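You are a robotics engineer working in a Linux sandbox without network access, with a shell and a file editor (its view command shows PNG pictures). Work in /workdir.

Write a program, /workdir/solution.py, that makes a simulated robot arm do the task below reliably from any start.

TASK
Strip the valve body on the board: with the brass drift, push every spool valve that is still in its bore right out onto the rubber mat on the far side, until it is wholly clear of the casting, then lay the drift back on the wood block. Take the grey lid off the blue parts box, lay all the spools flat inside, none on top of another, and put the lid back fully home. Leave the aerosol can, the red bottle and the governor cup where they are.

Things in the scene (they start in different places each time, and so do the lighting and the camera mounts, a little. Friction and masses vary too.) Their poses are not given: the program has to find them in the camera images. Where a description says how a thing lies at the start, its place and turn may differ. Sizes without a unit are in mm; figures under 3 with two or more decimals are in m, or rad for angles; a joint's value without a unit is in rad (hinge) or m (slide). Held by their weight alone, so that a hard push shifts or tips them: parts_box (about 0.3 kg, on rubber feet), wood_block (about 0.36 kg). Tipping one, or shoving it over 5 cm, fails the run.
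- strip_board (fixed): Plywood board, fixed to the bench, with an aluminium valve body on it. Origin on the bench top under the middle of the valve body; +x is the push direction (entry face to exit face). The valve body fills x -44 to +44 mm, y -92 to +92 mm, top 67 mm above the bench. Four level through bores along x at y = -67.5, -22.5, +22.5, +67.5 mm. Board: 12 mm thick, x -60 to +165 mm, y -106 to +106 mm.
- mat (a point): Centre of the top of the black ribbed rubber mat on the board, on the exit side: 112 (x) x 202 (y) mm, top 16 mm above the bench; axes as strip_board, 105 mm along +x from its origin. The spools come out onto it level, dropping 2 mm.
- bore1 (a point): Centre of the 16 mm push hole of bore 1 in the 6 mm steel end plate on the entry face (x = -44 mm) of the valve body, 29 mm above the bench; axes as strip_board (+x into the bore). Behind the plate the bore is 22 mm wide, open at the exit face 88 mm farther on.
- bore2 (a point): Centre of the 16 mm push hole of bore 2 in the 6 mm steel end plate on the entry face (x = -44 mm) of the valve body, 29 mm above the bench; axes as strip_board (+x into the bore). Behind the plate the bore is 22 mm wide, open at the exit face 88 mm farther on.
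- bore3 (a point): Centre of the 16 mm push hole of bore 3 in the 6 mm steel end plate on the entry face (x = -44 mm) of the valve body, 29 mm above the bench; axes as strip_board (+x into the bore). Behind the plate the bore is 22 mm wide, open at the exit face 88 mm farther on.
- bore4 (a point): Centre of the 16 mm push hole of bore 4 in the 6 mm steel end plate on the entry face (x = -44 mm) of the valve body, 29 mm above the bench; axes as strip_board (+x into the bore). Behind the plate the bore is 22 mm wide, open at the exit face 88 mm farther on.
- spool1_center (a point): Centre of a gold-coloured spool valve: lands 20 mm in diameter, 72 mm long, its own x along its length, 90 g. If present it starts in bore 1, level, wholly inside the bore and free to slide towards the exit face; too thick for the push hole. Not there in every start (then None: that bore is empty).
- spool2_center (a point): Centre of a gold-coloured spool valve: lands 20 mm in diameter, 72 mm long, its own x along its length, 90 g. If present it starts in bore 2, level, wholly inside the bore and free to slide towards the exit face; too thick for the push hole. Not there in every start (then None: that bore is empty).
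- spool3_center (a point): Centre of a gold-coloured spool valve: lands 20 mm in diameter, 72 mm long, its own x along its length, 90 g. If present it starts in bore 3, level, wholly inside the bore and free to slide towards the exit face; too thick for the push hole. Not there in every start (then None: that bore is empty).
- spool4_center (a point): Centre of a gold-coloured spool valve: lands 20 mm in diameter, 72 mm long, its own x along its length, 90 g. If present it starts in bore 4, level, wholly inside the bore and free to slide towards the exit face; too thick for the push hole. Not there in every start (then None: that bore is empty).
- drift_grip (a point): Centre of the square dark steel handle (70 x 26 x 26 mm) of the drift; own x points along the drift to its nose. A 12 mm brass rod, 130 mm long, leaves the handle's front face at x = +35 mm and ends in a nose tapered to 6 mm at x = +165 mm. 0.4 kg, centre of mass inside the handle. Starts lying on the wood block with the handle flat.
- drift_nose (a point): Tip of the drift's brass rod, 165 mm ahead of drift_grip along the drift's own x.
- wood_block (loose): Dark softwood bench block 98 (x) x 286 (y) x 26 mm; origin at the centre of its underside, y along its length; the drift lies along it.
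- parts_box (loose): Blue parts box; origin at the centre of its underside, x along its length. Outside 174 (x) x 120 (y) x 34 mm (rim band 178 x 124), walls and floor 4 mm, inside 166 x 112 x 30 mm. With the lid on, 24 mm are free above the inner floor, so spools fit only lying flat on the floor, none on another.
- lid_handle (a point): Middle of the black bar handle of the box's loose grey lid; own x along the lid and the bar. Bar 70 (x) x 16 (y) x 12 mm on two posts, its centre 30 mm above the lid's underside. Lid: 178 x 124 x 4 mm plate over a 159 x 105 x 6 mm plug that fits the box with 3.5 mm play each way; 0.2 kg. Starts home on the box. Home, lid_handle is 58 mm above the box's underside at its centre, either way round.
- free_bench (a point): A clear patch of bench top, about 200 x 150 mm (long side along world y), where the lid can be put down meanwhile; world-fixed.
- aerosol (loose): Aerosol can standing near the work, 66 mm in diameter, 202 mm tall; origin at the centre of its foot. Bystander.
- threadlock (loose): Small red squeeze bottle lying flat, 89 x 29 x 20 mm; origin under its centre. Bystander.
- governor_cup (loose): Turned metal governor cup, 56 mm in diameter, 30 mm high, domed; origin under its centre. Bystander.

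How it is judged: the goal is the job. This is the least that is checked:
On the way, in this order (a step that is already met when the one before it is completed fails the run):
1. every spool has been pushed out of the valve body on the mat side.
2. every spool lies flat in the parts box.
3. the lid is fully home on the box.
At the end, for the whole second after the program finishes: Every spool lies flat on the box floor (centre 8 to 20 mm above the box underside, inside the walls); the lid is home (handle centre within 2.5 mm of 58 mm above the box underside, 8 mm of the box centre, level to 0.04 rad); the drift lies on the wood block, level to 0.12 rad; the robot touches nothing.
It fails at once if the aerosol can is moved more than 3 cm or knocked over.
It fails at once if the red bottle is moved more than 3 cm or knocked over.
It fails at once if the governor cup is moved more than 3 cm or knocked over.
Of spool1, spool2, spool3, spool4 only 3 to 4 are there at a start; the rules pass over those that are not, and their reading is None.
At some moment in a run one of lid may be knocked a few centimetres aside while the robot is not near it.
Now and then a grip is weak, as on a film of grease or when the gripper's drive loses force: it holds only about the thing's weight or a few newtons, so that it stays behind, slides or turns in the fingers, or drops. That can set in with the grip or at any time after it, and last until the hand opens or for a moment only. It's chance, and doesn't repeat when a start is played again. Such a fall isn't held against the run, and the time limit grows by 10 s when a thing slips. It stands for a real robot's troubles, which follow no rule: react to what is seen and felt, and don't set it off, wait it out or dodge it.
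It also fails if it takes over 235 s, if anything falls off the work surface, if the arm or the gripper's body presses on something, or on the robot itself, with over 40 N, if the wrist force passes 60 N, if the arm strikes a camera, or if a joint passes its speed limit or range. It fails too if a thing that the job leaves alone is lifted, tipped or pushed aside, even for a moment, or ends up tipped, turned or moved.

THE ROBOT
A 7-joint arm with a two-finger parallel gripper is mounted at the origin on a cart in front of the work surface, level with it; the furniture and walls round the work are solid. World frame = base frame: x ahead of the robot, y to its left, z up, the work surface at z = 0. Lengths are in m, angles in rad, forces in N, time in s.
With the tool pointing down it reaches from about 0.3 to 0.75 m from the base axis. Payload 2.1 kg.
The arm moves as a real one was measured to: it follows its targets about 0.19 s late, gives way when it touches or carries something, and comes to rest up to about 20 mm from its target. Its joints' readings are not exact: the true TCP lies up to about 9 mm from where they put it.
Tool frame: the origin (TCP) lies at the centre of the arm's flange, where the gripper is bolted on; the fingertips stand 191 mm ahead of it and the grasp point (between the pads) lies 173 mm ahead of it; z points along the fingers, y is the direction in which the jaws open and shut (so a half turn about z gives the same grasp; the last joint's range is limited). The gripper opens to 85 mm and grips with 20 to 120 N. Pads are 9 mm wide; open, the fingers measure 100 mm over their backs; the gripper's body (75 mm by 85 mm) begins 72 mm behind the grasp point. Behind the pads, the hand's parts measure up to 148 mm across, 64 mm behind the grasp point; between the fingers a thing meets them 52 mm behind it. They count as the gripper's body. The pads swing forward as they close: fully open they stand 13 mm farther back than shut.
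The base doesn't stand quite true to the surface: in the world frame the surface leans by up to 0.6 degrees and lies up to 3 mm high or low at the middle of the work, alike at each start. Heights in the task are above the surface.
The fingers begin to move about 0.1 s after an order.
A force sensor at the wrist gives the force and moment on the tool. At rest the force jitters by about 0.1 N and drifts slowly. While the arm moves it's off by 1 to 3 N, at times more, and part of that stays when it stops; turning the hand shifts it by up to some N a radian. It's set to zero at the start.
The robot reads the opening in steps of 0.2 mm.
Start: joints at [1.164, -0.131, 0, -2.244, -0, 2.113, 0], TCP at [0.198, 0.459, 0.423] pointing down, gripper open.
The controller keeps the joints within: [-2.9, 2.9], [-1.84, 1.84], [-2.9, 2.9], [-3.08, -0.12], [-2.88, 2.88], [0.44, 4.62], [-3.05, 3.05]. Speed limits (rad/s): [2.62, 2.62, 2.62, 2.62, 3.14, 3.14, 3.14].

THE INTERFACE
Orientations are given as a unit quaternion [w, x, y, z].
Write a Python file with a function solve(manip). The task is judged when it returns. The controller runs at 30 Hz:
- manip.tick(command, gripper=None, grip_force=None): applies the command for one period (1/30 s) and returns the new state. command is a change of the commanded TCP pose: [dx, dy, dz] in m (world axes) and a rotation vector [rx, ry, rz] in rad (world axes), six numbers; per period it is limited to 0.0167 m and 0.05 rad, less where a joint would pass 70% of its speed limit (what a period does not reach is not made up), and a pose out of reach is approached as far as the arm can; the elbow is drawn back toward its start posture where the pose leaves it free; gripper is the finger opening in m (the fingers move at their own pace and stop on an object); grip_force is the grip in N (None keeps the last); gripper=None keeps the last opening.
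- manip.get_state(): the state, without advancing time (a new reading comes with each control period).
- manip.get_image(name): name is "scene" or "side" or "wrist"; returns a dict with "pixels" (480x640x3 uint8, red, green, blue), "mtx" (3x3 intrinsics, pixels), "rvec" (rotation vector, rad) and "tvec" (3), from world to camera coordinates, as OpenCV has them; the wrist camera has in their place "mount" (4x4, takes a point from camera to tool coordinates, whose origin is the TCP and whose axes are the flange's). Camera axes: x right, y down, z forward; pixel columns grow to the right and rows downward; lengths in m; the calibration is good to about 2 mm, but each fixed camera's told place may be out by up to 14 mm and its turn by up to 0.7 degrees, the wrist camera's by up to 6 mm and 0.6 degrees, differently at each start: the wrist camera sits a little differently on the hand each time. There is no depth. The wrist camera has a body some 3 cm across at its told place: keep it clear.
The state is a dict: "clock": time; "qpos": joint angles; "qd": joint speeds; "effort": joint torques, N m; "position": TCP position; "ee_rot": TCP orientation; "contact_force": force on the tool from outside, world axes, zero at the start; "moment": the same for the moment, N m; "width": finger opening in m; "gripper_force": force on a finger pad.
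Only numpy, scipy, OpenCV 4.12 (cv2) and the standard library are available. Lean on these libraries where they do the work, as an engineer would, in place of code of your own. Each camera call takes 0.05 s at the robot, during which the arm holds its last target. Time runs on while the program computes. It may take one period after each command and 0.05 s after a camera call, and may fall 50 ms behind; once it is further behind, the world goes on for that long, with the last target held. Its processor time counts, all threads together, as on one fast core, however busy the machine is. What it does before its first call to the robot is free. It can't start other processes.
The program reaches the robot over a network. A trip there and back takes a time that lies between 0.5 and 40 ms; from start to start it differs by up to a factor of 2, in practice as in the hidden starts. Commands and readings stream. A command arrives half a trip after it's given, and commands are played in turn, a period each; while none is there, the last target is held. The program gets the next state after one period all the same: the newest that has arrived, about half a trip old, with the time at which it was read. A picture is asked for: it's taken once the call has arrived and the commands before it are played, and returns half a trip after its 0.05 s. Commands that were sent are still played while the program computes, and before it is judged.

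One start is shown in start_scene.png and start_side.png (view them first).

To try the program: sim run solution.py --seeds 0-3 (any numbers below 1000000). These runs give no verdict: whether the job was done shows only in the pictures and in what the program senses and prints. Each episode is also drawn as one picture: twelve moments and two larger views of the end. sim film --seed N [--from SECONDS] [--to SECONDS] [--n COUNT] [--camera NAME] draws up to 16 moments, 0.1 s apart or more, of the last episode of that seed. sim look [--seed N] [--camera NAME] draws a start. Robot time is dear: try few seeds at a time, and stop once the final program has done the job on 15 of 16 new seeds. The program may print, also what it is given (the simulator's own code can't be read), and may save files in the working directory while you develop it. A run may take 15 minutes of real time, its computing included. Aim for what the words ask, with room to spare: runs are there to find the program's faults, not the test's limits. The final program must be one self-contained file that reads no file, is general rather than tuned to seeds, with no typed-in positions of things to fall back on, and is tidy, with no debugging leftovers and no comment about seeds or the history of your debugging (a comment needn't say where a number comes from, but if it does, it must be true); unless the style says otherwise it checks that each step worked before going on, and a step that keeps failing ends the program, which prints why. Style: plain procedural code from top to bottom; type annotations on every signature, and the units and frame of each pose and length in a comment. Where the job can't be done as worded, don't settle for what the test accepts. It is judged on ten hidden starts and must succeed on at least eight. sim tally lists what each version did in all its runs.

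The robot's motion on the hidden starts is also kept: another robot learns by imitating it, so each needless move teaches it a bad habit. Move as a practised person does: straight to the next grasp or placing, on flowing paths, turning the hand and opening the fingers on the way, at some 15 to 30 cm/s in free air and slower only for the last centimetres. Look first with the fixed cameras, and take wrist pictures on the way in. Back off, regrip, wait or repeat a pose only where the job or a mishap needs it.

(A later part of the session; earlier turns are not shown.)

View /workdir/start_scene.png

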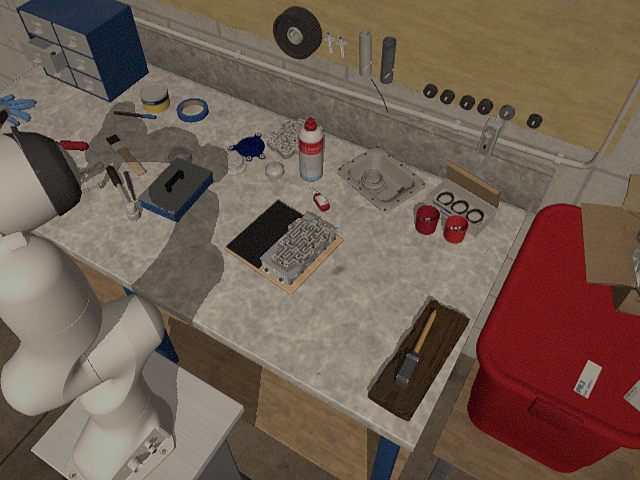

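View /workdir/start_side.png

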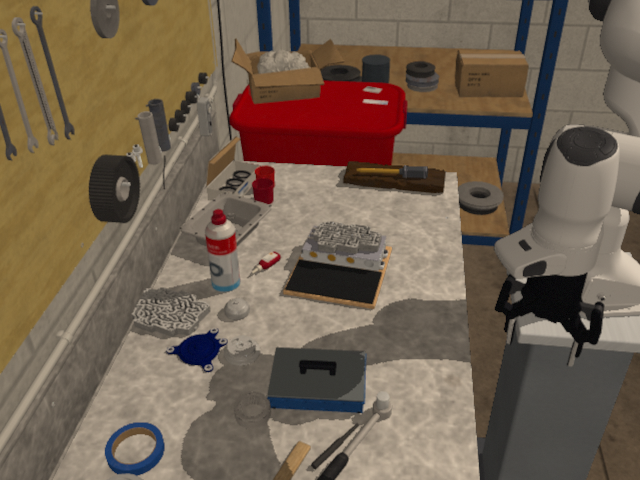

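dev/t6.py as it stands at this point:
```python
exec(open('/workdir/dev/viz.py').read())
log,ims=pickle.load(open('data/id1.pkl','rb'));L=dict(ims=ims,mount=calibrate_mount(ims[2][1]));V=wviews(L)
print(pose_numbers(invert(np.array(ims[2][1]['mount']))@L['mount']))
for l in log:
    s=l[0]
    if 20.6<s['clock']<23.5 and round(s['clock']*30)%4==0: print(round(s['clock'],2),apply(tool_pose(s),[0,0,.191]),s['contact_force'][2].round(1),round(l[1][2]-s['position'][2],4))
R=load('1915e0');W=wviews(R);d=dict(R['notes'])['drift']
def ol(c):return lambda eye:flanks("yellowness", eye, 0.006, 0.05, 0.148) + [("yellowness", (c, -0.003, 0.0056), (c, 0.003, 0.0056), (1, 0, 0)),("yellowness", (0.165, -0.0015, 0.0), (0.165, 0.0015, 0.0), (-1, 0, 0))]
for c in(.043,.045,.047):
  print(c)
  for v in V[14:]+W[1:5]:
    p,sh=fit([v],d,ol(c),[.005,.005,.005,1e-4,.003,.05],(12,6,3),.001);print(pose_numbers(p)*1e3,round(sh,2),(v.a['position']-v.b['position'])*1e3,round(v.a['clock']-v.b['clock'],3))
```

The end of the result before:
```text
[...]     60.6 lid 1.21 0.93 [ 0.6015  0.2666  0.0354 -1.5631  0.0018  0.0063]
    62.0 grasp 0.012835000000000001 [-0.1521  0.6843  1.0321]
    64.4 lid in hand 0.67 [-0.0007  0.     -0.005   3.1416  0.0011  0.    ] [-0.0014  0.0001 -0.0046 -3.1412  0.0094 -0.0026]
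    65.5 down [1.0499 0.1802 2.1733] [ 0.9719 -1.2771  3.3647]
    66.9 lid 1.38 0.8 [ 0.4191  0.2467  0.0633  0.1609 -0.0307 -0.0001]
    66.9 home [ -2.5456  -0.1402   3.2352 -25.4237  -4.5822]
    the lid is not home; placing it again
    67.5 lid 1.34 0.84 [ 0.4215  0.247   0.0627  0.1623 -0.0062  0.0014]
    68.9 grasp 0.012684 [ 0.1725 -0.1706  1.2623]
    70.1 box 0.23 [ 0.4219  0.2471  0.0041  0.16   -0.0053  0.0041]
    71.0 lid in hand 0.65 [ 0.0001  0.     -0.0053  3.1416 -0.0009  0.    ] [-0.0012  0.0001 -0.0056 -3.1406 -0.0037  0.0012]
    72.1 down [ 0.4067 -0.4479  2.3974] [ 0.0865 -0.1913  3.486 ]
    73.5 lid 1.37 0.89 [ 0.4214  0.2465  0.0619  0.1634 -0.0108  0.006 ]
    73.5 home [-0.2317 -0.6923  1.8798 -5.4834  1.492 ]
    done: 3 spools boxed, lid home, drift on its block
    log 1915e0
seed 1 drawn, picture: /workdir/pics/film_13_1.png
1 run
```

View /workdir/pics/film_13_1.png

```bash
cd /workdir; python3 - <<'E'
exec(open('/workdir/dev/viz.py').read())
L=load('1915e0');V=wviews(L);curves(L,16,56)
print([(i,round(v.t,1)) for i,v in enumerate(V)])
sheet([draw(v,[],1) for i,v in enumerate(V) if round(v.t,1) in(5.4,6.7,9.2,37.7,44.3,57.4,59.4,60.6,64.4,66.9,70.1,73.5)],3)
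E
```

View /workdir/pics/m.png

View /workdir/pics/m2.png

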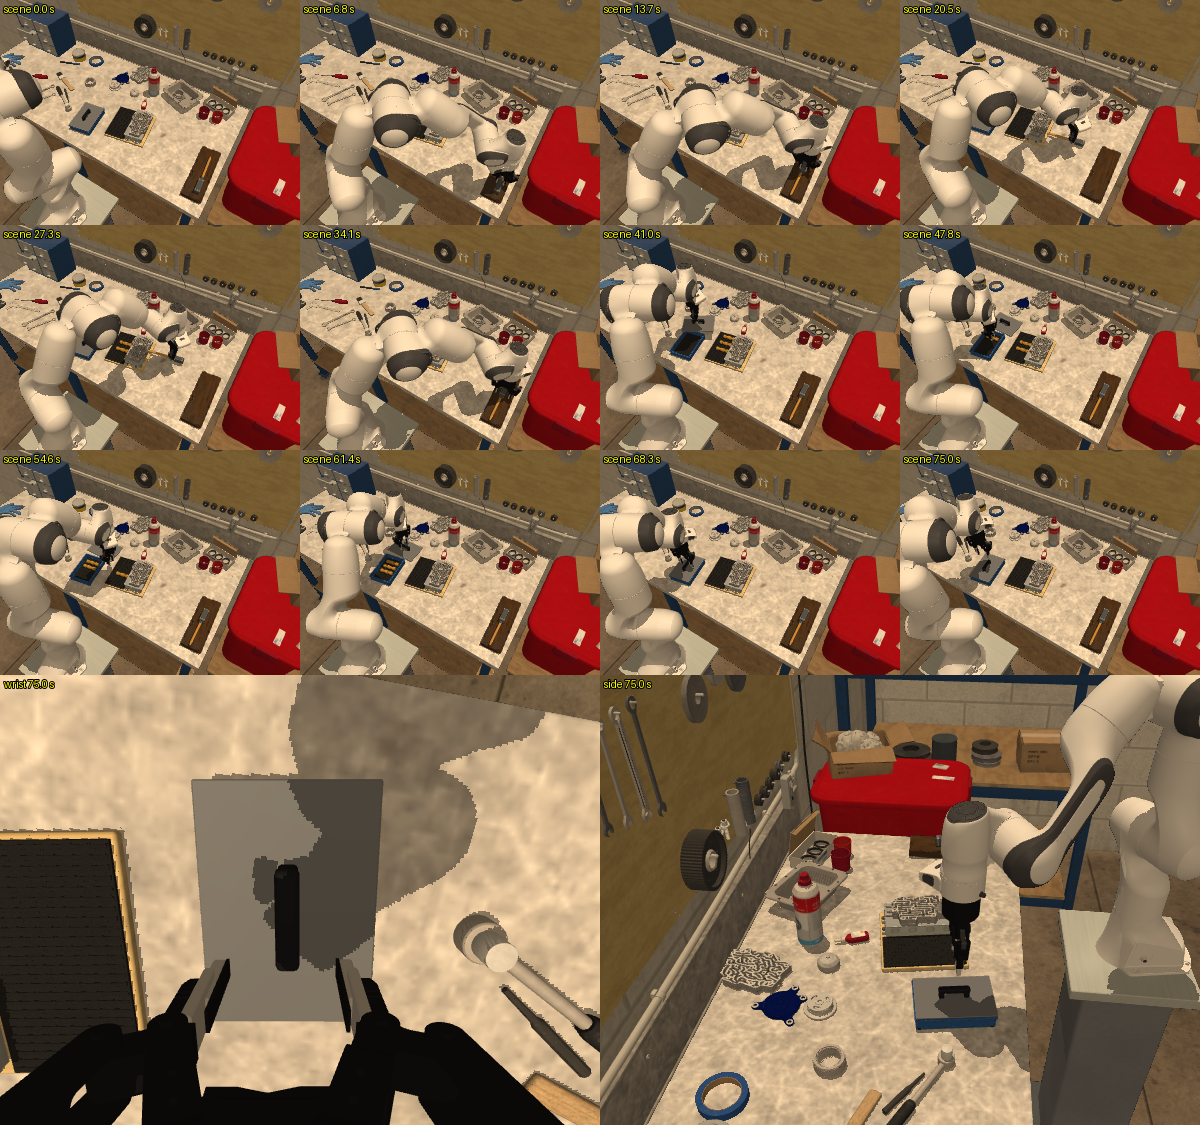

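```text
[(0, 0.1), (1, 2.5), (2, 3.1), (3, 5.0), (4, 5.4), (5, 6.7), (6, 9.2), (7, 14.5), (8, 15.2), (9, 15.7), (10, 16.9), (11, 19.1), (12, 20.2), (13, 22.2), (14, 24.1), (15, 26.1), (16, 27.9), (17, 30.0), (18, 34.6), (19, 37.7), (20, 44.3), (21, 46.8), (22, 49.5), (23, 52.1), (24, 54.8), (25, 57.4), (26, 59.4), (27, 60.6), (28, 64.4), (29, 66.9), (30, 67.5), (31, 70.1), (32, 71.0), (33, 73.5)]
```

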